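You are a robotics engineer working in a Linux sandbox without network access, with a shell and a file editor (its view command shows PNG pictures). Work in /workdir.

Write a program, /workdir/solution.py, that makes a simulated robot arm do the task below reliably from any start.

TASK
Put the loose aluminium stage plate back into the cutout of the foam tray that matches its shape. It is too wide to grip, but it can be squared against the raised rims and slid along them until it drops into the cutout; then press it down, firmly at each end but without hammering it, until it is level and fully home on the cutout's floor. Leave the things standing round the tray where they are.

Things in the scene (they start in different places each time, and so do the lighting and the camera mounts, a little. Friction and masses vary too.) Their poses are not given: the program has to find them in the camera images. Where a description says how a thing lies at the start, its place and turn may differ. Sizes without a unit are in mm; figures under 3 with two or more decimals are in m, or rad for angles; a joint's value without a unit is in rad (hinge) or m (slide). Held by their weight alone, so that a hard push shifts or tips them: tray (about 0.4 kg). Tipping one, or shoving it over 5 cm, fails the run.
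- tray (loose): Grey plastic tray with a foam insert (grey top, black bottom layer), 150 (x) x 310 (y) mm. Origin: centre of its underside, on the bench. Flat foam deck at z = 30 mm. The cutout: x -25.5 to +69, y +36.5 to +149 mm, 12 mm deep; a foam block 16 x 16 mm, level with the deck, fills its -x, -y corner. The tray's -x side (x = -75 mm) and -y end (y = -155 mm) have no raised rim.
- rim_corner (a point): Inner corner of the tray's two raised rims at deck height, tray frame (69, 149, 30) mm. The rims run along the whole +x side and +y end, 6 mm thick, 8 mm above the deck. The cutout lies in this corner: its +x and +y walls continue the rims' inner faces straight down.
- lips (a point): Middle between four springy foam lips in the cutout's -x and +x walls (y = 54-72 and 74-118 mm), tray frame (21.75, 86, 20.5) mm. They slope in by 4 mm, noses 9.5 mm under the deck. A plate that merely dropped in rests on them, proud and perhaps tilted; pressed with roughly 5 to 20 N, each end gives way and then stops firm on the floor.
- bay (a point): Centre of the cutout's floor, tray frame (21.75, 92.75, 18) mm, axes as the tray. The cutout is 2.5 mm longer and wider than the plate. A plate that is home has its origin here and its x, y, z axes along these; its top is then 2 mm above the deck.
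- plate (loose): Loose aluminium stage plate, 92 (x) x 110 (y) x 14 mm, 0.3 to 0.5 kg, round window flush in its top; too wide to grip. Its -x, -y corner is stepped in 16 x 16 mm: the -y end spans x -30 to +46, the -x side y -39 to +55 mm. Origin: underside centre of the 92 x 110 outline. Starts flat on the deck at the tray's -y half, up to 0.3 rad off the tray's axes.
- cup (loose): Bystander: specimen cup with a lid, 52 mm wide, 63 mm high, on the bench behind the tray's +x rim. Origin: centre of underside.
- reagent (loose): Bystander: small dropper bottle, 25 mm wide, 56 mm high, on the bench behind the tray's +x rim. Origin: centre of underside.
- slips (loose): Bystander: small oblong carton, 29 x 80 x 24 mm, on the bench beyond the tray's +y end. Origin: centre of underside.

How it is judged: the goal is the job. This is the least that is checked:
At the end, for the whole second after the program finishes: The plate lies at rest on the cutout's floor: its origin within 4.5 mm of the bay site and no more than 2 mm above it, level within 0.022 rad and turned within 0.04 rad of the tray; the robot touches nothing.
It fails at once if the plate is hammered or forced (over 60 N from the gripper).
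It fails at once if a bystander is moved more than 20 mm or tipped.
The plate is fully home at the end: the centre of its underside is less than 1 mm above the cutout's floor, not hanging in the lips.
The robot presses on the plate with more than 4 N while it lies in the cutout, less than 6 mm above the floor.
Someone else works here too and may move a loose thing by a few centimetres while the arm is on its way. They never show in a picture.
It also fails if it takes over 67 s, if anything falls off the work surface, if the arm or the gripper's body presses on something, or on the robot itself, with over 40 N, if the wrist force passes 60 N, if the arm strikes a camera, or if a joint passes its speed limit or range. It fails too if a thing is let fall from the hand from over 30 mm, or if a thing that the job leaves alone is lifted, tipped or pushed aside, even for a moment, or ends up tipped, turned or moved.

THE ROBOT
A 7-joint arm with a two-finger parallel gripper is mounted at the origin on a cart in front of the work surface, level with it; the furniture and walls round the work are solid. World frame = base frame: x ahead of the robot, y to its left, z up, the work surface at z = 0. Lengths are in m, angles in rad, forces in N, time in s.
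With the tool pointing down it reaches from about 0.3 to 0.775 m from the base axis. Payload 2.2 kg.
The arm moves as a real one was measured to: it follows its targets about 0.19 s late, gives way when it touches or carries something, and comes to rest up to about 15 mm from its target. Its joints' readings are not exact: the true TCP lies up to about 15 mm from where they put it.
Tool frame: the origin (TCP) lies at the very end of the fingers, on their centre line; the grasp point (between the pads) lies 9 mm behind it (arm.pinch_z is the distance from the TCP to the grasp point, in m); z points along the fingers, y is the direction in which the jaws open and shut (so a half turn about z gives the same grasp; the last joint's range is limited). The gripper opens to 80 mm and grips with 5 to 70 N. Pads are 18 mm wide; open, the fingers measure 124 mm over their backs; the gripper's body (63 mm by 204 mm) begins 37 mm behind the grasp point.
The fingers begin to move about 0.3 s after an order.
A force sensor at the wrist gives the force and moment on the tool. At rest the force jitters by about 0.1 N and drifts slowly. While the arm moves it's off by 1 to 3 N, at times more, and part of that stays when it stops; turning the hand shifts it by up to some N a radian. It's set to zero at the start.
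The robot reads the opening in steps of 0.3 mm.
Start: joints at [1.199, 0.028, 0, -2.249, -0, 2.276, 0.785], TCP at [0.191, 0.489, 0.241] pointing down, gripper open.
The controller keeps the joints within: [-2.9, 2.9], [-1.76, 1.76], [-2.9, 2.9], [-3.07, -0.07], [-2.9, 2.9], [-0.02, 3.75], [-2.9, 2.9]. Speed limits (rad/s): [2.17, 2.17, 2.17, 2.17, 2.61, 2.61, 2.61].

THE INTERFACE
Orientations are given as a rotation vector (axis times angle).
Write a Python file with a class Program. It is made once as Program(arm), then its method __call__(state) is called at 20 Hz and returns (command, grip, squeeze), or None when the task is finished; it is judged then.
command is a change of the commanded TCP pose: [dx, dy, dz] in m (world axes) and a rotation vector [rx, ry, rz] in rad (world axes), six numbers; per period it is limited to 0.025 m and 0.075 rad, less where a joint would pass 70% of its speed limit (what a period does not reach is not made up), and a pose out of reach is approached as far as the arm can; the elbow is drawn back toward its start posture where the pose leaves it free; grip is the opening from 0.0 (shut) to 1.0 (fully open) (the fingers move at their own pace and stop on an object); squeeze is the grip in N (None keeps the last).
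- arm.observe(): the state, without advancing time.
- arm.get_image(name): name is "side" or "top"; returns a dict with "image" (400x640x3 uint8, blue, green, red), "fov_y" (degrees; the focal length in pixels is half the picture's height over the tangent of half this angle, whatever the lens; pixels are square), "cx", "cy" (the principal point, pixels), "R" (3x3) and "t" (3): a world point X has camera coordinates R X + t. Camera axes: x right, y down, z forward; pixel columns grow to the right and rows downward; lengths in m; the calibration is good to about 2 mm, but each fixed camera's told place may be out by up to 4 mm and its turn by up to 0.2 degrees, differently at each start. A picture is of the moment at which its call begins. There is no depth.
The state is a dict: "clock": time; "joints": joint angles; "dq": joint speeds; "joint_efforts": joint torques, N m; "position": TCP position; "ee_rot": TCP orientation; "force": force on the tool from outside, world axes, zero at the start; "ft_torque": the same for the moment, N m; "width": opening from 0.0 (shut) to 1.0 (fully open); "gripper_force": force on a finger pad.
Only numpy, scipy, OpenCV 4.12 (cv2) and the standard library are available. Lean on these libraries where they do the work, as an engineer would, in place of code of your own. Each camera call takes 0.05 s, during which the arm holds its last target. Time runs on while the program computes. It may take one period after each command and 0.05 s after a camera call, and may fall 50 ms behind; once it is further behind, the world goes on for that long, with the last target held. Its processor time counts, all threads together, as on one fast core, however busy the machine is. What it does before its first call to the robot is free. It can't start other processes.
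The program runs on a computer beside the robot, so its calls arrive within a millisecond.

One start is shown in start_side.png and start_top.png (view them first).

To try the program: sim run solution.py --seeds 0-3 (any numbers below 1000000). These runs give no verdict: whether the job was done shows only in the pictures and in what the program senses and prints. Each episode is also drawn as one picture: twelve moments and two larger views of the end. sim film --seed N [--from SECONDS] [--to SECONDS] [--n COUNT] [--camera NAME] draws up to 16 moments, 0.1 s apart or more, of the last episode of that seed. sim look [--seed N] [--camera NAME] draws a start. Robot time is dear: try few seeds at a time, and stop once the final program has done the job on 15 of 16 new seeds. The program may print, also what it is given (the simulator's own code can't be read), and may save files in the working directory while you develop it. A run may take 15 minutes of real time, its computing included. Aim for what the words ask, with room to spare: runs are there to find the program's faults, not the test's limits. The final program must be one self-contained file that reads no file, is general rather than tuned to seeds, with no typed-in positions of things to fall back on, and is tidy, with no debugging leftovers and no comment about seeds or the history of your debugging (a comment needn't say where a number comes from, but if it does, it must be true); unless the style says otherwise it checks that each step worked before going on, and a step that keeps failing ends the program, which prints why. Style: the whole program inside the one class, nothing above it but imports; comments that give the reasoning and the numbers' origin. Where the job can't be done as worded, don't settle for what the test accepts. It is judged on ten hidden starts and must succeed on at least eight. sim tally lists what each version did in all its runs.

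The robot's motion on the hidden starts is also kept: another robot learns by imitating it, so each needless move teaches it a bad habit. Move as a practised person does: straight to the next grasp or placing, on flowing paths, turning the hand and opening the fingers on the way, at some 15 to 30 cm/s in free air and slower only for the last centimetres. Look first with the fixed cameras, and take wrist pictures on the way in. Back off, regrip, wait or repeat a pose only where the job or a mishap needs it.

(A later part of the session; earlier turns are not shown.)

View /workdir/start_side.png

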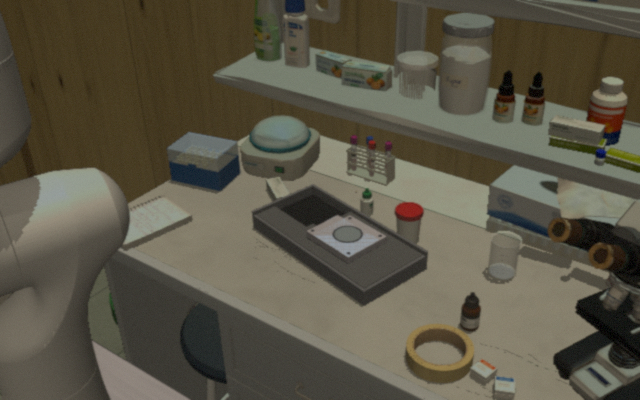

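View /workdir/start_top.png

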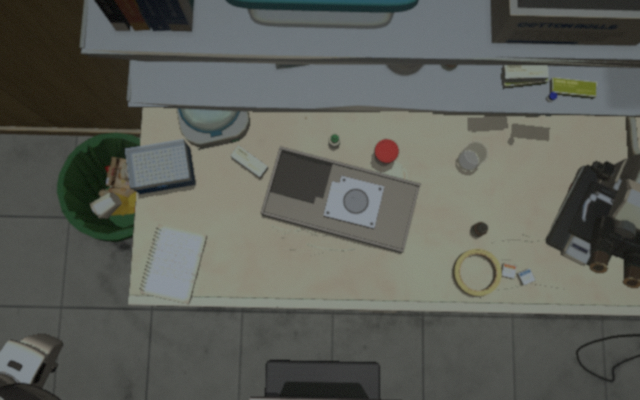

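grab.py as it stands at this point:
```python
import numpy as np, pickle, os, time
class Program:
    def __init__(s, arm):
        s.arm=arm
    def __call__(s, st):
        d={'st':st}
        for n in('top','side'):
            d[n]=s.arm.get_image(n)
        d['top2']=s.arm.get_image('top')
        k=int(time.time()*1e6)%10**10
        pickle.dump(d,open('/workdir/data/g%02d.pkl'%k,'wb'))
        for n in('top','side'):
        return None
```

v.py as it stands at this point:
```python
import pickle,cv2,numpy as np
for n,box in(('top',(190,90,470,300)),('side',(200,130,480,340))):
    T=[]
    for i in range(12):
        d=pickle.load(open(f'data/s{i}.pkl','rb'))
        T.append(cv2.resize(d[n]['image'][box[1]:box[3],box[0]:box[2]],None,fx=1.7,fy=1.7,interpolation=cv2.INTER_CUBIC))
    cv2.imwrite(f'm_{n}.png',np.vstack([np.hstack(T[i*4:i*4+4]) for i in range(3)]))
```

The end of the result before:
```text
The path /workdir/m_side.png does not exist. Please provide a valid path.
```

```bash
cd /workdir; cat > grab.py <<'E'
import numpy as np, pickle
class Program:
    def __init__(s, arm):
        s.arm=arm
    def __call__(s, st):
        d={'st':st}
        for n in('top','side'):
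            d[n]=s.arm.get_image(n)
        d['top2']=s.arm.get_image('top')
        pickle.dump(d,open('/workdir/data/g.pkl','wb'))
        return None
E
for i in 0 1 2 3 4 5 6 7 8 9 10 11; do sim run grab.py --seeds $i |head -1; mv data/g.pkl data/s$i.pkl; done; python3 v.py
```

View /workdir/m_top.png

View /workdir/m_side.png

```text
seed 0: ran (1.45 s)
seed 1: ran (1.45 s)
seed 2: ran (1.45 s)
seed 3: ran (1.45 s)
seed 4: ran (1.45 s)
seed 5: ran (1.45 s)
seed 6: ran (1.45 s)
seed 7: ran (1.45 s)
seed 8: ran (1.45 s)
seed 9: ran (1.45 s)
seed 10: ran (1.45 s)
seed 11: ran (1.45 s)
```

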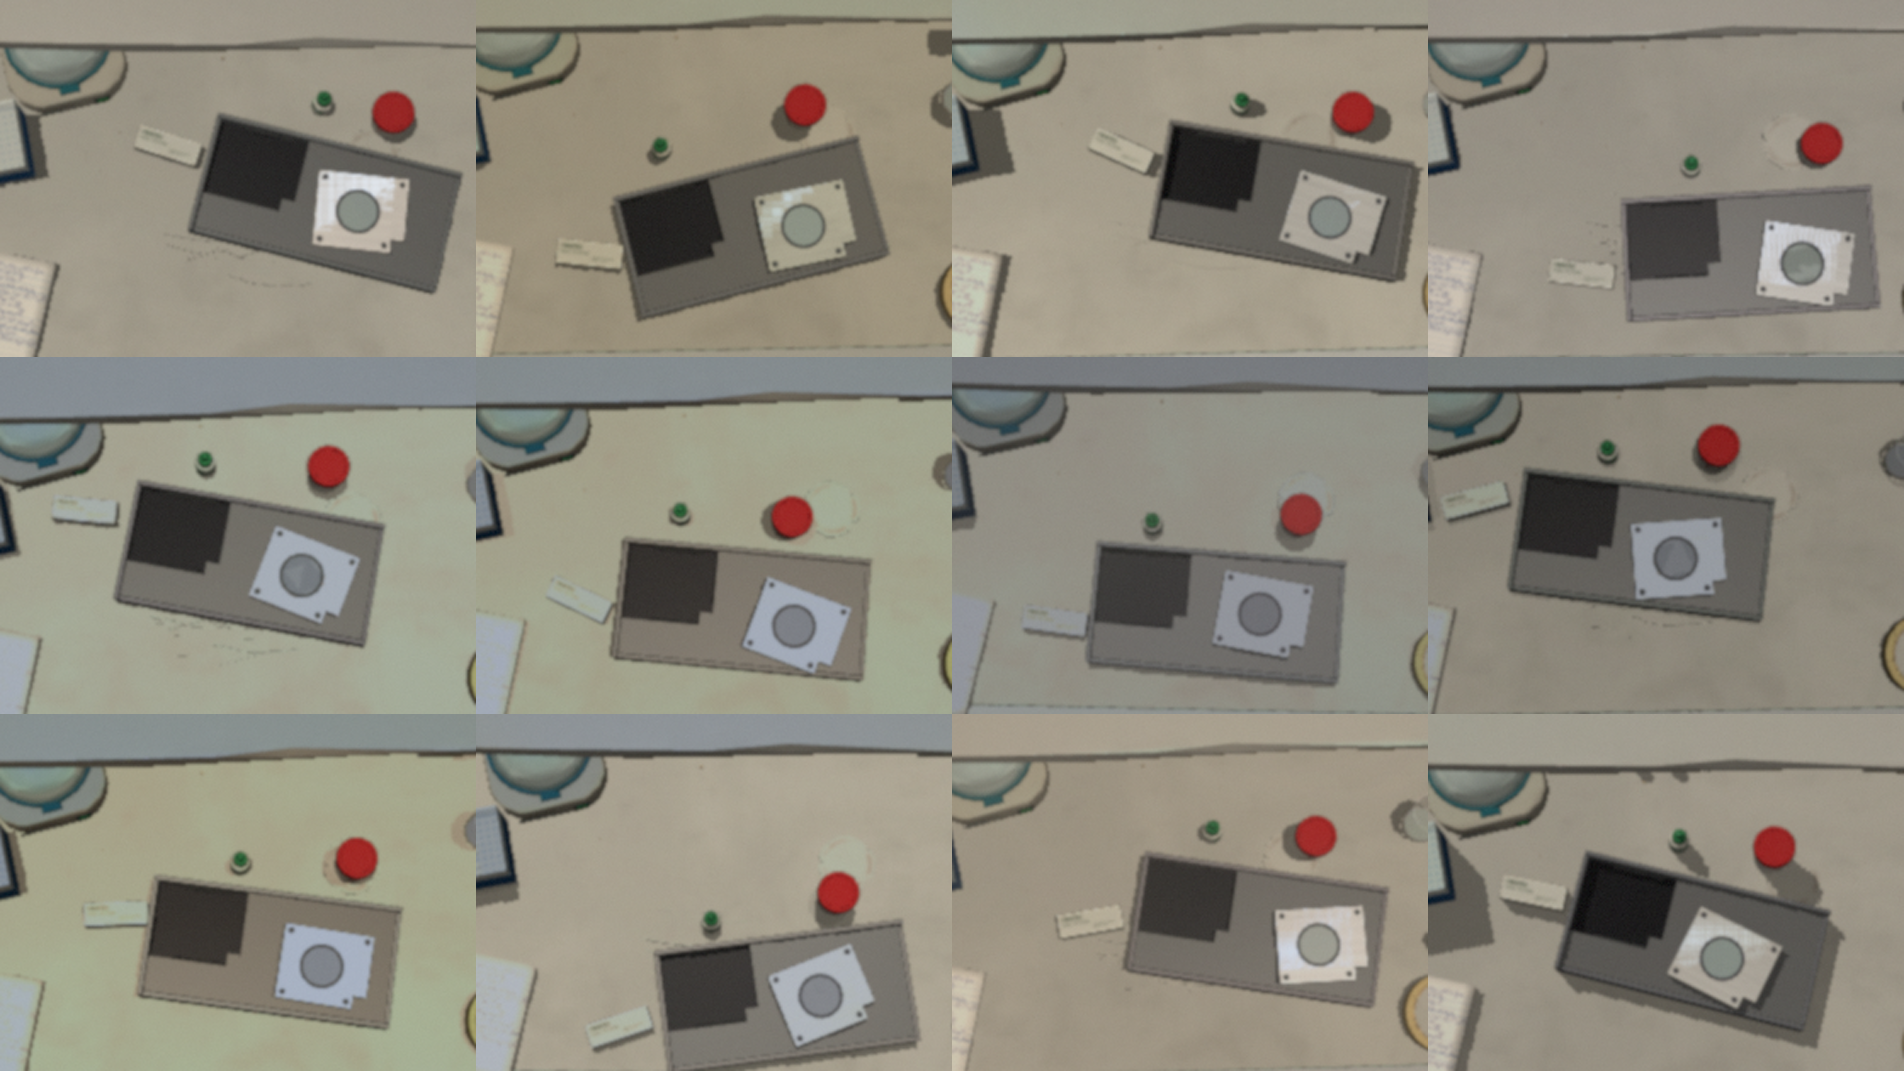

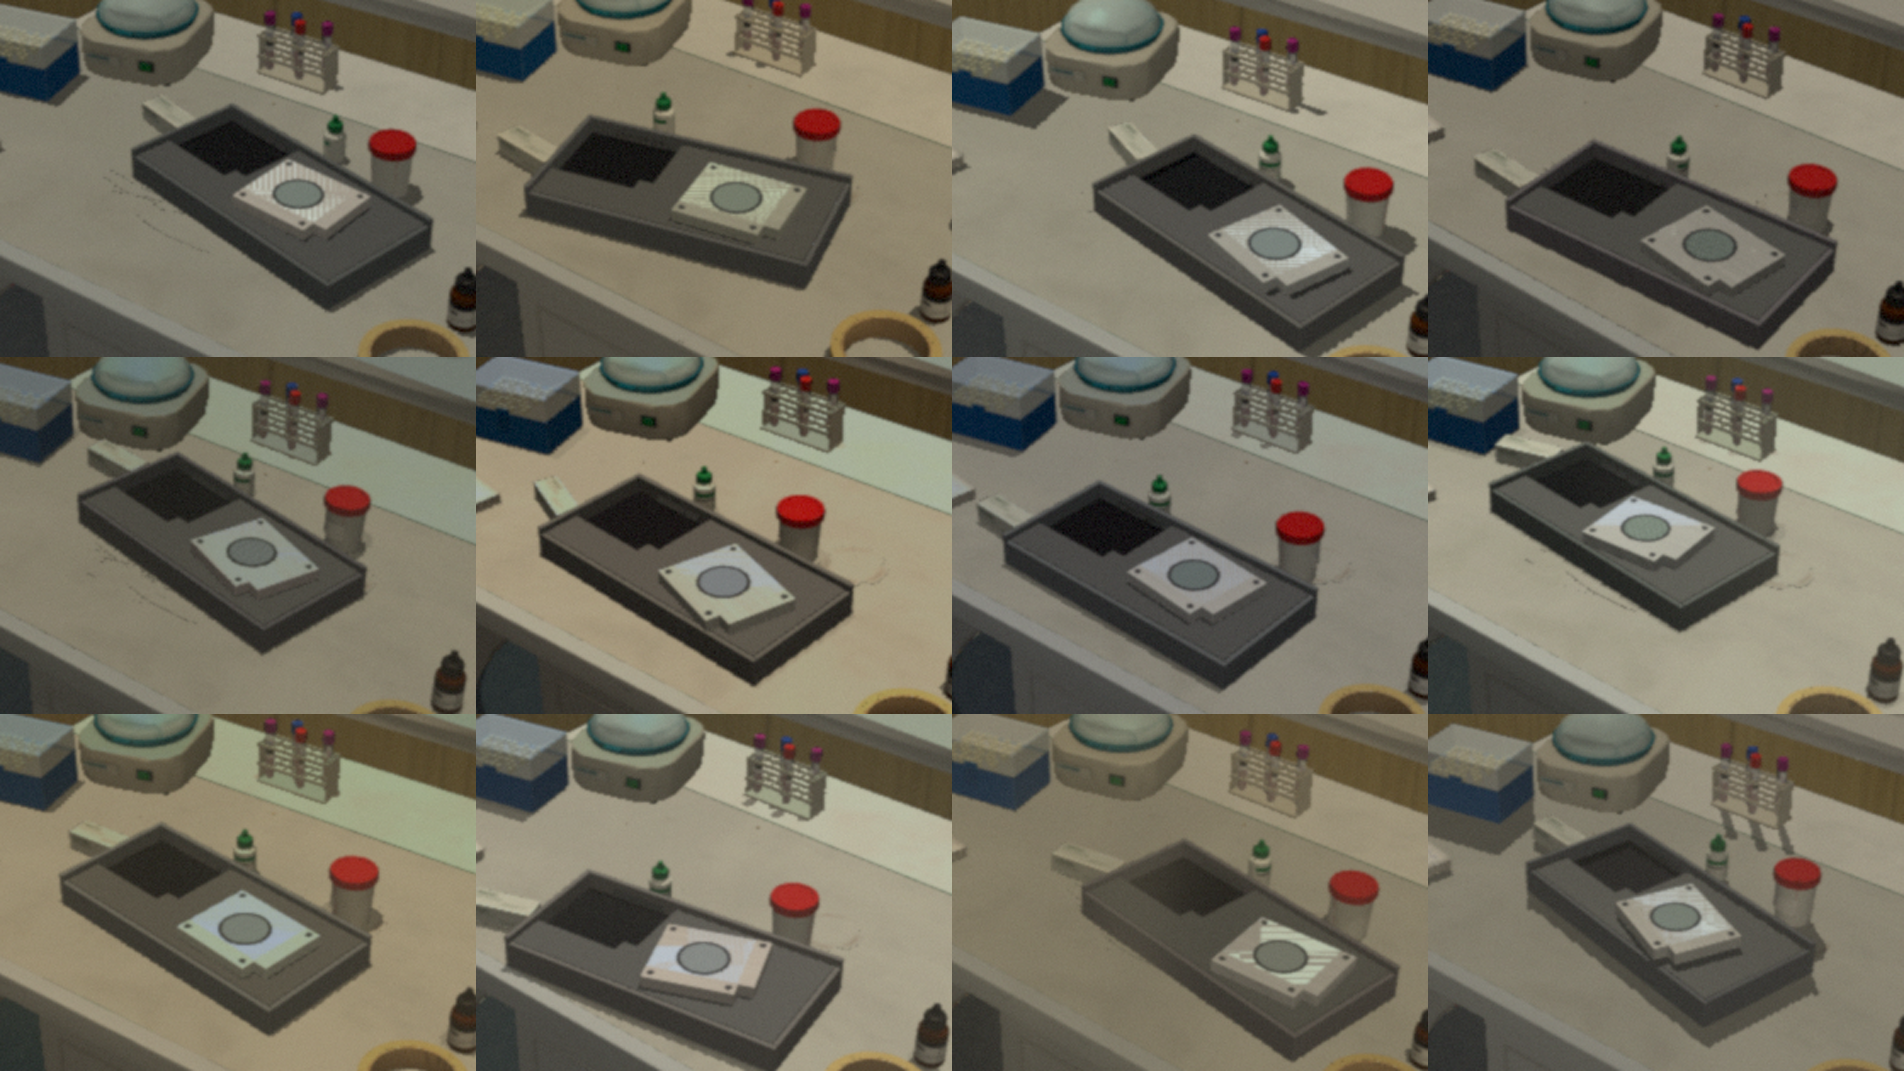

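```bash
cd /workdir; cat > v2.py <<'E'
import pickle,cv2,numpy as np
T=[]
for i in (3,11):
    d=pickle.load(open(f'data/s{i}.pkl','rb'))
    T.append(np.hstack([cv2.resize(cv2.convertScaleAbs(d[n]['image'][b[1]:b[1]+150,b[0]:b[0]+200],alpha=1.5),None,fx=4.8,fy=4.8,interpolation=cv2.INTER_CUBIC) for n,b in(('top',(262,150)),('side',(243,190)))]))
cv2.imwrite('z.png',np.vstack(T))
E
python3 v2.py
```

View /workdir/z.png

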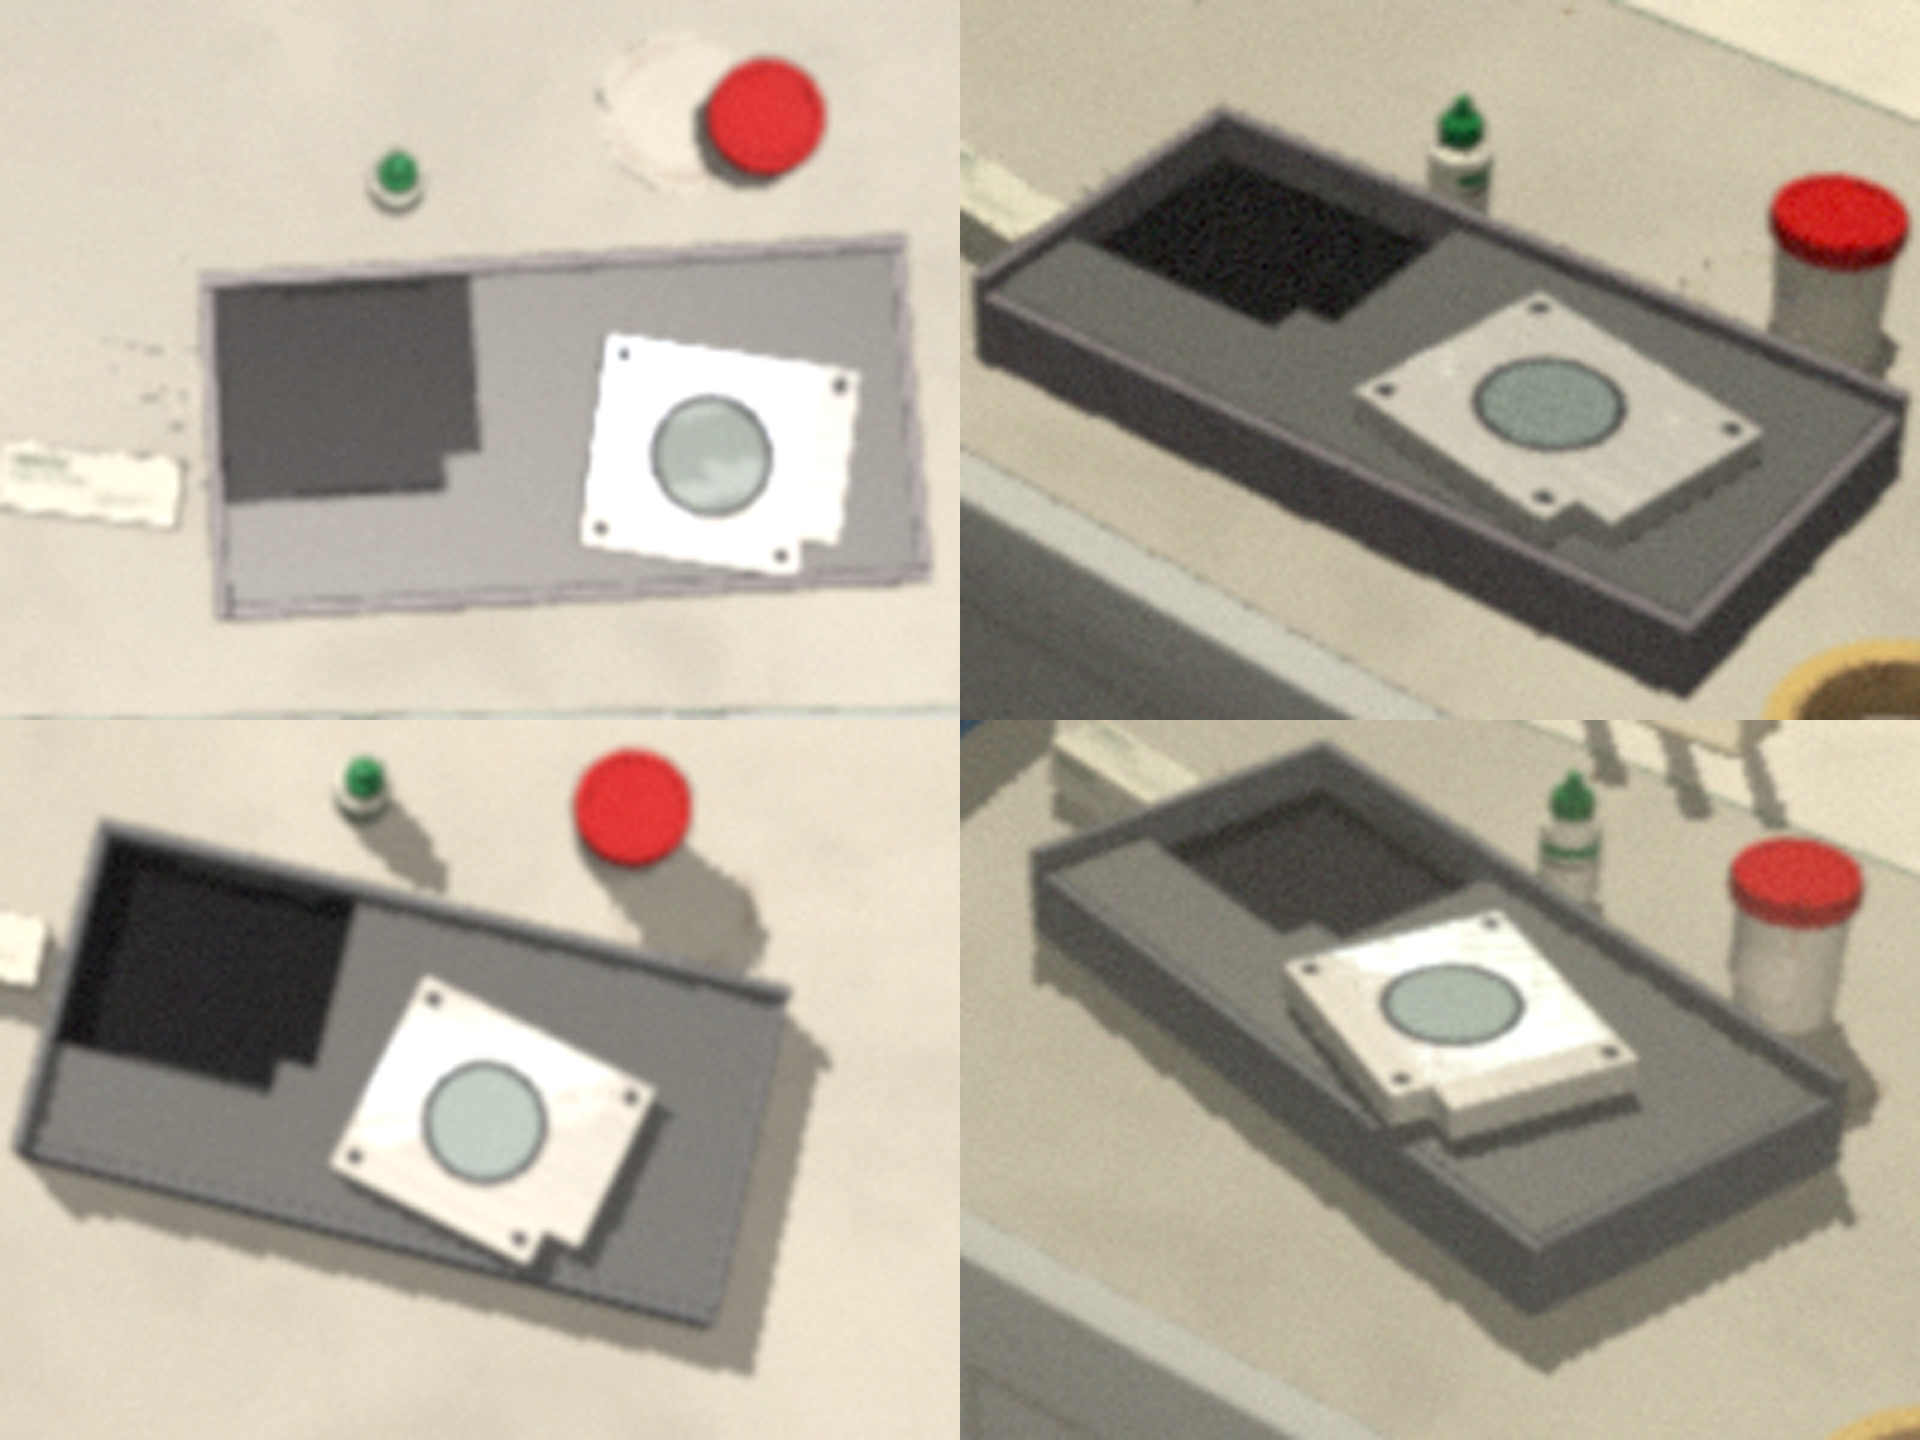

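```bash
cd /workdir; cat > vis.py <<'E'
import cv2, numpy as np
from scipy.ndimage import map_coordinates
from scipy.spatial.transform import Rotation
class Vis:
    DECK=.030; THICK=.014
    PLATE=np.array([[-30,-55],[46,-55],[46,55],[-46,55],[-46,-39],[-30,-39]])*1e-3
    CUT=np.array([[-9.5,36.5],[69,36.5],[69,149],[-25.5,149],[-25.5,52.5],[-9.5,52.5]])*1e-3
    @staticmethod
    def prep(c):
        f=c['image'].shape[0]/2/np.tan(np.radians(c['fov_y'])/2)
        K=np.array([[f,0,c['cx']],[0,f,c['cy']],[0,0,1]])
        return dict(P=K@np.c_[c['R'],c['t']],eye=-c['R'].T@c['t'],bgr=c['image'],grey=cv2.cvtColor(c['image'],cv2.COLOR_BGR2GRAY).astype(np.float32))
    @staticmethod
    def proj(v,X):
        h=X@v['P'][:,:3].T+v['P'][:,3]
        return h[...,:2]/h[...,2:]
    @staticmethod
    def rz(a):
        c,s=np.cos(a),np.sin(a); return np.array([[c,-s,0],[s,c,0],[0,0,1]])
    def rectify(s,v,centre,yaw,half,res):
        n=(np.array(half)/res).round().astype(int)
        R=s.rz(yaw); o=centre-R[:,:2]@(n*res)
        A=np.vstack([np.c_[R[:,:2]*res,o],[0,0,1]])
        return cv2.warpPerspective(v['grey'],v['P']@A,tuple(2*n+1),flags=cv2.WARP_INVERSE_MAP|cv2.INTER_LINEAR),A[:3]
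    def search(s,v,tpl,centre,half,yaws,res):
        best=(-1,None)
        for a in yaws:
            im,A=s.rectify(v,centre,a,half,res)
            _,sc,_,loc=cv2.minMaxLoc(cv2.matchTemplate(im,tpl,cv2.TM_CCOEFF_NORMED))
            if sc>best[0]:
                p=A@[loc[0]+tpl.shape[1]//2,loc[1]+tpl.shape[0]//2,1]
                best=(sc,np.array([p[0],p[1],a]))
        return best
    def tpl(s,half,res,bg,polys):
        n=(np.array(half)/res).round().astype(int)
        im=np.full(2*n[::-1]+1,bg,np.uint8)
        for p,g in polys: cv2.fillPoly(im,[((p/res+n)*16).round().astype(np.int32)],g,cv2.LINE_AA,4)
        return cv2.GaussianBlur(im.astype(np.float32),(0,0),.7)
E
cat > t1.py <<'E'
from vis import *
import pickle,time
s=Vis()
box=np.array([[-1,-1],[1,-1],[1,1],[-1,1]])
th=np.linspace(0,2*np.pi,40,endpoint=False); circ=np.c_[np.cos(th),np.sin(th)]
tt=s.tpl((.091,.171),.004,150,[(box*[.075,.155],80),(s.CUT,20),(circ*.05+[0,-.065],140)])
tp=s.tpl((.054,.064),.002,70,[(s.PLATE,170),(circ*.025,110)])
acc={'top':[],'side':[]}
out={}
for i in range(12):
    d=pickle.load(open(f'data/s{i}.pkl','rb'))
    for n in('top','side'):
        v=s.prep(d[n]);t=time.time()
        a=s.search(v,tt,np.array([.53,0,.03]),(.3,.4),np.arange(-.6,.61,.05),.004)
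        c=np.r_[a[1][:2],.044]+s.rz(a[1][2])@[0,-.06,0]
        b=s.search(v,tp,c,(.11,.14),a[1][2]+np.arange(-.6,.61,.03),.002)
        print(i,n,np.round(a[0],2),a[1].round(3),np.round(b[0],2),b[1].round(3),(s.rz(-a[1][2])@(b[1]-a[1])).round(3),round(time.time()-t,3))
        acc[n].append(s.rectify(v,np.r_[b[1][:2],.044],b[1][2],(.07,.08),.00025)[0])
        out[i,n]=a[1],b[1]
pickle.dump(out,open('coarse.pkl','wb'))
cv2.imwrite('z.png',np.hstack([np.mean(acc[n],0)*1.4 for n in acc]).clip(0,255).astype(np.uint8))
E
python3 t1.py
```

View /workdir/z.png

```text
0 top 0.82 [ 0.559 -0.065 -0.25 ] 0.9 [ 0.547 -0.11  -0.1  ] [-0.    -0.046  0.15 ] 0.041
0 side 0.57 [ 0.566 -0.058 -0.15 ] 0.89 [ 0.537 -0.112 -0.09 ] [-0.02  -0.057  0.06 ] 0.04
1 top 0.91 [ 0.494 -0.024  0.2  ] 0.86 [ 0.497 -0.092  0.17 ] [-0.01  -0.068 -0.03 ] 0.035
1 side 0.71 [ 0.509 -0.03   0.25 ] 0.87 [ 0.499 -0.099  0.19 ] [-0.026 -0.064 -0.06 ] 0.036
2 top 0.91 [ 0.541 -0.088 -0.2  ] 0.9 [ 0.516 -0.148 -0.35 ] [-0.013 -0.064 -0.15 ] 0.034
2 side 0.65 [ 0.552 -0.074 -0.2  ] 0.88 [ 0.515 -0.143 -0.35 ] [-0.022 -0.075 -0.15 ] 0.035
3 top 0.82 [ 0.474 -0.072  0.   ] 0.86 [ 0.461 -0.14  -0.15 ] [-0.013 -0.068 -0.15 ] 0.032
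3 side 0.67 [ 0.485 -0.073  0.1  ] 0.91 [ 0.459 -0.139 -0.17 ] [-0.032 -0.064 -0.27 ] 0.035
4 top 0.91 [ 0.559  0.002 -0.2  ] 0.87 [ 0.54  -0.062 -0.41 ] [-0.006 -0.067 -0.21 ] 0.034
4 side 0.63 [ 0.572  0.004 -0.2  ] 0.92 [ 0.54  -0.066 -0.41 ] [-0.017 -0.075 -0.21 ] 0.035
5 top 0.89 [ 0.484 -0.009 -0.15 ] 0.81 [ 0.463 -0.077 -0.36 ] [-0.01 -0.07 -0.21] 0.035
5 side 0.61 [ 0.498 -0.001 -0.1  ] 0.91 [ 0.464 -0.075 -0.4  ] [-0.026 -0.077 -0.3  ] 0.035
6 top 0.88 [ 0.469 -0.017 -0.05 ] 0.84 [ 0.471 -0.074 -0.17 ] [ 0.004 -0.057 -0.12 ] 0.034
6 side 0.66 [ 0.49  -0.004  0.   ] 0.92 [ 0.473 -0.07  -0.15 ] [-0.017 -0.066 -0.15 ] 0.037
7 top 0.87 [ 0.556  0.037 -0.15 ] 0.88 [ 0.536 -0.011  0.06 ] [-0.012 -0.05   0.21 ] 0.035
7 side 0.56 [0.6   0.056 0.5  ] 0.54 [ 0.534 -0.006  1.04 ] [-0.087 -0.024  0.54 ] 0.034
8 top 0.91 [ 0.507 -0.021 -0.15 ] 0.86 [ 0.484 -0.086 -0.18 ] [-0.012 -0.068 -0.03 ] 0.037
8 side 0.63 [ 0.515 -0.022 -0.15 ] 0.91 [ 0.485 -0.092 -0.18 ] [-0.018 -0.073 -0.03 ] 0.034
9 top 0.82 [ 0.446 -0.045  0.1  ] 0.86 [ 0.454 -0.093  0.4  ] [ 0.003 -0.049  0.3  ] 0.033
9 side 0.61 [ 0.453 -0.044  0.2  ] 0.9 [ 0.442 -0.093  0.38 ] [-0.021 -0.046  0.18 ] 0.035
10 top 0.83 [ 0.522 -0.08  -0.2  ] 0.89 [ 0.502 -0.157  0.01 ] [-0.004 -0.079  0.21 ] 0.036
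10 side 0.63 [ 0.531 -0.073 -0.15 ] 0.83 [ 0.501 -0.153  0.03 ] [-0.018 -0.084  0.18 ] 0.036
11 top 0.76 [ 0.53  0.   -0.25] 0.9 [ 0.507 -0.043 -0.46 ] [-0.012 -0.047 -0.21 ] 0.037
11 side 0.53 [ 0.557  0.015 -0.2  ] 0.88 [ 0.518 -0.037 -0.47 ] [-0.029 -0.058 -0.27 ] 0.036
```

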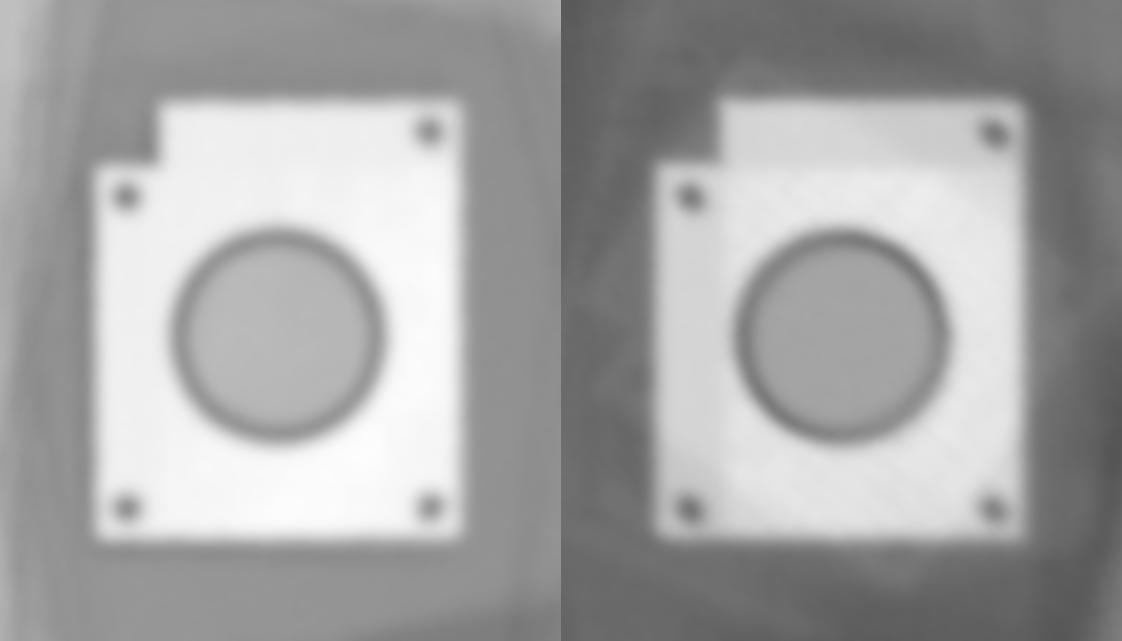

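```bash
cd /workdir; cat >> vis.py <<'E'
    @staticmethod
    def edges(segs,step):
        # (a,b): the right-hand side of a->b as seen in the picture from above is the brighter
        P,T,I=[],[],[]
        for k,(a,b) in enumerate(segs):
            a,b=np.array(a)*1e-3,np.array(b)*1e-3; L=np.linalg.norm(b-a)
            u=np.arange(.004,L-.0035,step); u+=(L-u[0]-u[-1])/2
            P.append(a+np.outer(u/L,b-a)); T.append(np.tile((b-a)/L,(len(u),1))); I+= [k]*len(u)
        return np.vstack(P),np.vstack(T),np.array(I)
    def models(s):
        cut=[((-25.5,149,30),(-25.5,52.5,30)),((-25.5,52.5,30),(-9.5,52.5,30)),((-9.5,52.5,30),(-9.5,36.5,30)),((-9.5,36.5,30),(69,36.5,30))]
        rim=[((75,-155,38),(75,155,38)),((75,155,38),(-75,155,38)),((-75,155,0),(-75,-155,0))]
        top=s.edges(cut+rim+[((-75,-155,30),(75,-155,30))],.005)
        side=s.edges(cut+rim+[((-75,-155,0),(75,-155,0)),((-75,-155,30),(-75,149,30)),((69,-155,30),(-75,-155,30))],.005)
        o=[(*p,14) for p in s.PLATE[::-1]*1e3]
        P,T,I=s.edges(list(zip(o,o[1:]+o[:1])),.004)
        a=np.linspace(0,2*np.pi,40,endpoint=False)
        plate=(np.vstack([P,np.c_[.027*np.cos(a),.027*np.sin(a),0*a+.014]]),np.vstack([T,np.c_[-np.sin(a),np.cos(a),0*a]]),np.r_[I,[6]*40])
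        return top,side,plate
    def fit(s,v,model,pose,z,reaches=(6,3,2),hid=None):
        P,T,I=model; pose=pose.copy()
        for reach in reaches:
            R=s.rz(pose[2]); arm=P@R.T; X=arm+[pose[0],pose[1],z]
            u=s.proj(v,X); t=s.proj(v,X+1e-3*T@R.T)-u; t/=np.linalg.norm(t,axis=1)[:,None]
            n=np.c_[-t[:,1],t[:,0]]
            k=np.arange(-reach-1,reach+1.01,.5)
            g=u[:,None]+k[None,:,None]*n[:,None]
            pr=sum(cv2.remap(v['grey'],(g+d*t[:,None]).astype(np.float32),None,cv2.INTER_LINEAR) for d in(-1,0,1))/3
            gr=pr[:,2:]-pr[:,:-2]
            j=gr[:,1:-1].argmax(1)+1; r=np.arange(len(j))
            a,b,c=gr[r,j-1],gr[r,j],gr[r,j+1]
            ok=(b>2.5)&(b>=a)&(b>=c)
            if hid is not None: ok&=~hid(X)
            e=k[j+1]+.25*(a-c)/np.minimum(a-2*b+c,-1e-6)
            dX=[np.array([1,0,0]),np.array([0,1,0]),np.cross([0,0,1],arm)]
            J=np.stack([((s.proj(v,X+1e-4*d)-u)*n).sum(1)/1e-4 for d in dX],1)
            x=np.zeros(3)
            for sc in (reach/2,reach/3,.7,.5,.5):
                w=ok/(1+((e-J@x)/sc)**2)
                x=np.linalg.solve(J.T@(J*w[:,None])+np.diag([1e3,1e3,10]),J.T@(w*e))
            pose+=x
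        res=e-J@x
        return pose,np.mean(ok&(abs(res)<.8)),[np.median(res[ok&(I==i)]) if (ok&(I==i)).any() else np.nan for i in range(I.max()+1)]
E
cat > t2.py <<'E'
from vis import *
import pickle,time
np.set_printoptions(precision=2,suppress=True,linewidth=200)
s=Vis(); top,side,pl=s.models(); out=pickle.load(open('coarse.pkl','rb'))
A={};F={}
for i in range(12):
    d=pickle.load(open(f'data/s{i}.pkl','rb'))
    tr,p=out[i,'top']
    for n,m in(('top',top),('side',side)):
        v=s.prep(d[n]);t=time.time()
        tr,q,r=s.fit(v,m,tr,0,(7,4,2)); p,q2,r2=s.fit(v,pl,p,.03,(6,3,2))
        A.setdefault((n,'t'),[]).append(r);A.setdefault((n,'p'),[]).append(r2)
        F[i,n]=tr,p
        print(i,n,tr*1e3,round(q,2),p*1e3,round(q2,2),s.rz(-tr[2])@(p-tr)*1e3,round(time.time()-t,4))
for k in A: print(k,np.nanmean(A[k],0),np.nanstd(A[k],0))
pickle.dump(F,open('fine.pkl','wb'))
E
python3 t2.py
```

```text
0 top [ 560.46  -68.52 -245.03] 0.89 [ 546.41 -109.78 -106.6 ] 0.79 [ -3.62 -43.44 138.43] 0.0055
0 side [ 549.94  -74.95 -242.67] 0.72 [ 536.45 -111.44 -106.84] 0.81 [ -4.32 -38.67 135.84] 0.0061
1 top [496.52 -24.96 233.5 ] 0.67 [496.27 -90.34 184.46] 0.78 [-15.37 -63.54 -49.04] 0.0054
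1 side [499.01 -34.31 228.91] 0.83 [498.51 -99.79 181.88] 0.8 [-15.35 -63.66 -47.02] 0.0057
2 top [ 540.67  -93.34 -206.87] 0.68 [ 514.84 -147.67 -346.74] 0.78 [ -14.12  -58.48 -139.87] 0.0051
2 side [ 541.61  -81.97 -205.31] 0.84 [ 514.51 -142.31 -345.71] 0.78 [ -14.23  -64.59 -140.39] 0.0055
3 top [475.22 -74.34  43.02] 0.67 [ 461.06 -140.42 -161.67] 0.78 [ -16.99  -65.42 -204.69] 0.005
3 side [475.19 -73.08  41.73] 0.73 [ 459.94 -139.24 -161.94] 0.78 [ -17.99  -65.46 -203.67] 0.0057
4 top [ 560.57    2.33 -214.71] 0.92 [ 539.15  -62.15 -409.24] 0.79 [  -7.19  -67.56 -194.53] 0.0051
4 side [ 560.99   -1.87 -210.39] 0.86 [ 539.35  -66.2  -404.26] 0.79 [  -7.73  -67.44 -193.86] 0.0047
5 top [ 487.84  -10.11 -110.55] 0.86 [ 462.22  -75.55 -384.07] 0.81 [ -18.24  -67.87 -273.53] 0.004
5 side [ 489.04   -9.66 -107.08] 0.72 [ 463.2   -74.45 -379.73] 0.76 [ -18.77  -67.18 -272.64] 0.0058
6 top [467.92 -17.54 -55.66] 0.63 [ 469.18  -73.99 -162.17] 0.78 [   4.4   -56.29 -106.51] 0.0041
6 side [470.86 -13.53 -68.76] 0.59 [ 472.3   -69.81 -165.87] 0.79 [  5.3  -56.05 -97.11] 0.0044
7 top [ 556.15   32.49 -136.98] 0.86 [536.5  -10.78  58.01] 0.78 [-13.56 -45.55 194.99] 0.0041
7 side [ 551.58   33.84 -136.37] 0.77 [531.85  -9.32  58.55] 0.81 [-13.68 -45.44 194.92] 0.0043
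8 top [ 507.2   -21.57 -160.74] 0.67 [ 485.27  -85.9  -190.76] 0.79 [-11.35 -67.01 -30.03] 0.0041
8 side [ 507.95  -28.03 -158.67] 0.68 [ 485.44  -91.64 -187.74] 0.77 [-12.18 -66.37 -29.07] 0.0044
9 top [445.64 -49.91 137.27] 0.59 [452.53 -93.05 387.45] 0.78 [  0.92 -43.67 250.18] 0.0051
9 side [433.75 -49.14 134.99] 0.64 [441.25 -92.8  392.47] 0.8 [  1.55 -44.28 257.47] 0.0047
10 top [ 525.36  -78.98 -177.98] 0.76 [ 501.98 -155.04   28.5 ] 0.79 [ -9.55 -79.   206.48] 0.0042
10 side [ 523.55  -76.52 -176.02] 0.91 [ 500.16 -152.62   28.77] 0.78 [ -9.71 -79.02 204.79] 0.0058
11 top [ 532.82   -5.84 -236.  ] 0.7 [ 507.05  -42.62 -458.63] 0.78 [ -16.45  -41.78 -222.63] 0.0054
11 side [ 543.76    1.14 -233.11] 0.85 [ 517.68  -36.06 -455.17] 0.81 [ -16.78  -42.22 -222.06] 0.0051
('top', 't') [-0.66 -0.05 -0.65 -0.09  0.05  0.44  0.15  0.26] [0.6  0.31 0.57 0.29 0.65 0.87 0.15 0.47]
('top', 'p') [-0.18  0.11  0.26  0.11 -0.04  0.13 -0.16] [0.07 0.11 0.19 0.1  0.1  0.15 0.09]
('side', 't') [-0.59 -0.52 -0.66 -0.29 -0.8  -0.77  0.05  0.04  0.19  0.21] [0.56 0.51 0.56 0.37 0.84 0.66 0.27 0.27 0.61 0.68]
('side', 'p') [-0.16 -0.03  0.11 -0.01 -0.12 -0.03 -0.05] [0.12 0.07 0.1  0.08 0.12 0.06 0.19]
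```

```bash
cd /workdir; cat > t3.py <<'E'
from vis import *
import pickle
s=Vis(); top,side,pl=s.models(); F=pickle.load(open('fine.pkl','rb'))
rows=[]
for i in (2,6):
    d=pickle.load(open(f'data/s{i}.pkl','rb')); T=[]
    for n,m in(('top',top),('side',side)):
        v=s.prep(d[n]); tr,p=F[i,n]
        c=s.proj(v,np.r_[tr[:2],.03]).astype(int)-[100,70]; k=5
        im=cv2.resize(cv2.convertScaleAbs(v['bgr'][c[1]:c[1]+140,c[0]:c[0]+200],alpha=1.3),None,fx=k,fy=k,interpolation=cv2.INTER_CUBIC)
        for mm,q,z in((m,tr,0),(pl,p,.03)):
            for u in s.proj(v,mm[0]@s.rz(q[2]).T+[q[0],q[1],z]): cv2.circle(im,tuple(((u-c+.5)*k).astype(int)),1,(0,0,255),-1)
        T.append(im)
    rows.append(np.hstack(T))
cv2.imwrite('z.png',np.vstack(rows))
E
python3 t3.py
```

View /workdir/z.png

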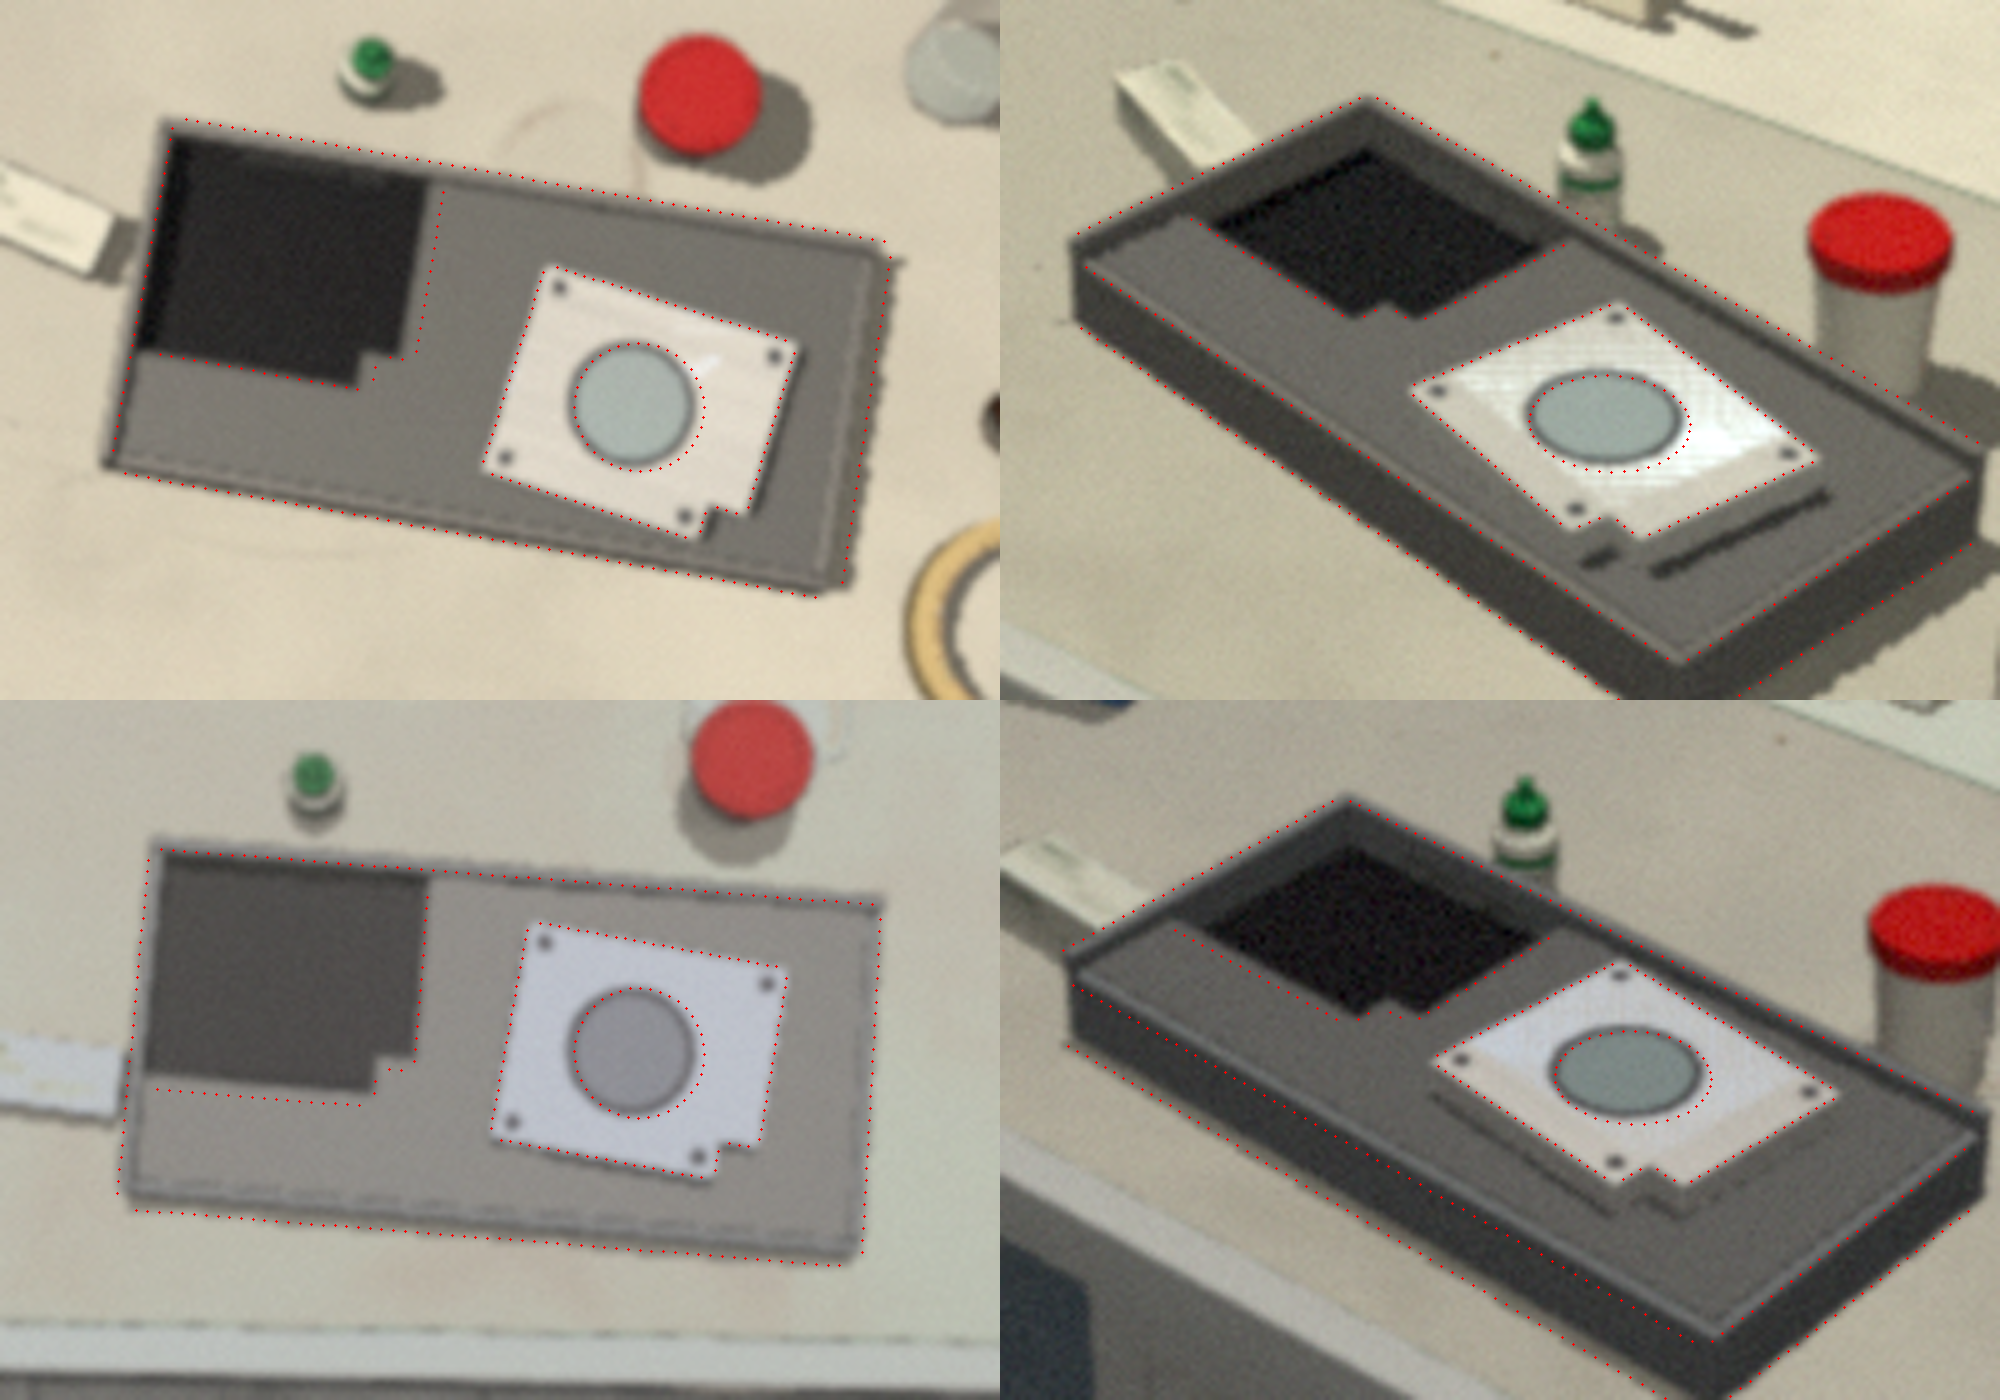

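```bash
cd /workdir; cat > t4.py <<'E'
from vis import *
import pickle,time
np.set_printoptions(precision=2,suppress=True,linewidth=200)
s=Vis(); _,_,pl=s.models(); out=pickle.load(open('coarse.pkl','rb'))
cut=[((-25.5,149,30),(-25.5,52.5,30)),((-25.5,52.5,30),(-9.5,52.5,30)),((-9.5,52.5,30),(-9.5,36.5,30)),((-9.5,36.5,30),(69,36.5,30))]
top=s.edges(cut+[((69,36.5,38),(69,149,38)),((69,149,38),(-25.5,149,38))],.003)
side=s.edges(cut+[((-75,-155,30),(-75,149,30)),((69,-155,30),(-75,-155,30))],.004)
o=[(*p,14) for p in s.PLATE[::-1]*1e3]; pl=s.edges(list(zip(o,o[1:]+o[:1])),.004)
A={};F={};acc={}
for i in range(12):
    d=pickle.load(open(f'data/s{i}.pkl','rb'))
    tr,p=out[i,'top']
    for n,m in(('top',top),('side',side)):
        v=s.prep(d[n]);t=time.time()
        tr,q,r=s.fit(v,m,tr,0,(7,4,2)); p,q2,r2=s.fit(v,pl,p,.03,(6,3,2))
        A.setdefault((n,'t'),[]).append(r);A.setdefault((n,'p'),[]).append(r2)
        F[i,n]=tr,p
        acc.setdefault(n,[]).append(s.rectify(v,np.r_[tr[:2],.03],tr[2],(.12,.19),.0004)[0])
        acc.setdefault(n+'p',[]).append(s.rectify(v,np.r_[p[:2],.044],p[2],(.06,.07),.00025)[0])
        print(i,n,tr*1e3,round(q,2),p*1e3,round(q2,2),s.rz(-tr[2])@(p-tr)*1e3,round(time.time()-t,4))
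for k in A: print(k,np.nanmean(A[k],0),np.nanstd(A[k],0))
pickle.dump(F,open('fine.pkl','wb'))
cv2.imwrite('z.png',np.hstack([np.mean(acc[n],0)*1.6 for n in('top','side')]).clip(0,255).astype(np.uint8))
for n in('topp','sidep'):
    m=np.mean(acc[n],0); g=np.gradient(m[280+8]); h=np.gradient(m[:,244])
    print((g[100:200].argmin()+100-240)/4,(g[280:380].argmax()+280-240)/4,(h[150:250].argmin()+150-280)/4,(h[320:420].argmax()+320-280)/4)
E
python3 t4.py
```

View /workdir/z.png

```text
0 top [ 561.06  -68.36 -242.96] 1.0 [ 546.39 -110.07 -106.58] 1.0 [ -4.21 -44.02 136.38] 0.01
0 side [ 551.28  -69.49 -244.71] 0.96 [ 536.41 -111.7  -106.95] 1.0 [ -4.2  -44.56 137.76] 0.0083
1 top [498.38 -25.39 231.29] 1.0 [496.31 -90.55 184.99] 1.0 [-16.95 -62.95 -46.3 ] 0.0084
1 side [500.55 -33.95 229.01] 0.99 [498.49 -99.93 181.72] 1.0 [-16.98 -63.79 -47.3 ] 0.0088
2 top [ 542.34  -87.   -205.32] 1.0 [ 514.73 -147.93 -347.04] 1.0 [ -14.61  -65.28 -141.72] 0.0079
2 side [ 541.43  -81.88 -206.63] 0.97 [ 514.37 -142.63 -345.74] 1.0 [ -14.02  -65.01 -139.1 ] 0.0066
3 top [476.34 -74.13  43.59] 1.0 [ 461.01 -140.69 -161.84] 1.0 [ -18.22  -65.82 -205.43] 0.0079
3 side [475.21 -73.02  40.9 ] 1.0 [ 459.88 -139.44 -162.07] 1.0 [ -18.03  -65.74 -202.97] 0.0081
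4 top [ 560.97    1.89 -212.67] 1.0 [ 538.99  -62.54 -409.07] 1.0 [  -7.88  -67.62 -196.39] 0.0075
4 side [ 561.49   -1.37 -210.95] 1.0 [ 539.2   -66.56 -404.24] 1.0 [  -8.15  -68.41 -193.29] 0.008
5 top [ 488.02  -11.15 -110.12] 1.0 [ 462.    -76.14 -383.02] 1.0 [ -18.72  -67.45 -272.9 ] 0.0075
5 side [ 488.88   -9.7  -108.54] 0.94 [ 463.04  -74.85 -379.51] 1.0 [ -18.64  -67.56 -270.97] 0.0078
6 top [472.98 -17.39 -60.88] 1.0 [ 469.12  -74.36 -162.16] 1.0 [  -0.38  -57.1  -101.28] 0.0071
6 side [475.81 -13.85 -66.68] 1.0 [ 472.26  -70.13 -165.85] 1.0 [  0.21 -56.39 -99.17] 0.0072
7 top [ 556.7    32.44 -135.93] 1.0 [536.5  -11.16  59.08] 1.0 [-14.11 -45.93 195.01] 0.0061
7 side [ 551.81   34.03 -137.62] 0.97 [531.85  -9.59  58.63] 1.0 [-13.78 -45.95 196.25] 0.0084
8 top [ 507.64  -21.65 -160.76] 1.0 [ 485.19  -86.28 -189.46] 1.0 [-11.82 -67.39 -28.7 ] 0.0072
8 side [ 508.1   -27.1  -160.16] 1.0 [ 485.36  -91.89 -188.49] 1.0 [-12.11 -67.59 -28.33] 0.0064
9 top [452.22 -49.08 136.22] 1.0 [452.66 -93.36 387.97] 1.0 [ -5.58 -43.94 251.75] 0.0061
9 side [441.26 -48.23 138.03] 1.0 [441.27 -92.96 392.39] 1.0 [ -6.14 -44.3  254.37] 0.0076
10 top [ 525.46  -79.81 -176.59] 1.0 [ 501.96 -155.34   28.54] 1.0 [ -9.87 -78.49 205.13] 0.0069
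10 side [ 523.64  -76.6  -176.4 ] 1.0 [ 500.11 -152.74   28.91] 1.0 [ -9.81 -79.09 205.31] 0.0075
11 top [ 535.65   -5.42 -226.04] 0.84 [ 506.96  -42.81 -458.49] 1.0 [ -19.58  -42.87 -232.45] 0.0049
11 side [ 543.91    1.45 -234.27] 0.94 [ 517.48  -36.51 -455.01] 1.0 [ -16.89  -43.06 -220.74] 0.005
('top', 't') [-0.16 -0.1  -0.14 -0.14 -0.03 -0.13] [0.1  0.18 0.22 0.11 0.49 0.12]
('top', 'p') [-0.    0.11  0.09  0.11  0.13  0.12] [0.12 0.11 0.13 0.11 0.14 0.13]
('side', 't') [-0.3  -0.28 -0.42 -0.27 -0.07 -0.07] [0.14 0.23 0.16 0.29 0.02 0.05]
('side', 'p') [-0.05 -0.03  0.01 -0.02  0.01 -0.03] [0.08 0.06 0.1  0.07 0.09 0.06]
-26.75 26.5 -22.75 30.75
-26.25 28.0 -22.0 31.5
```

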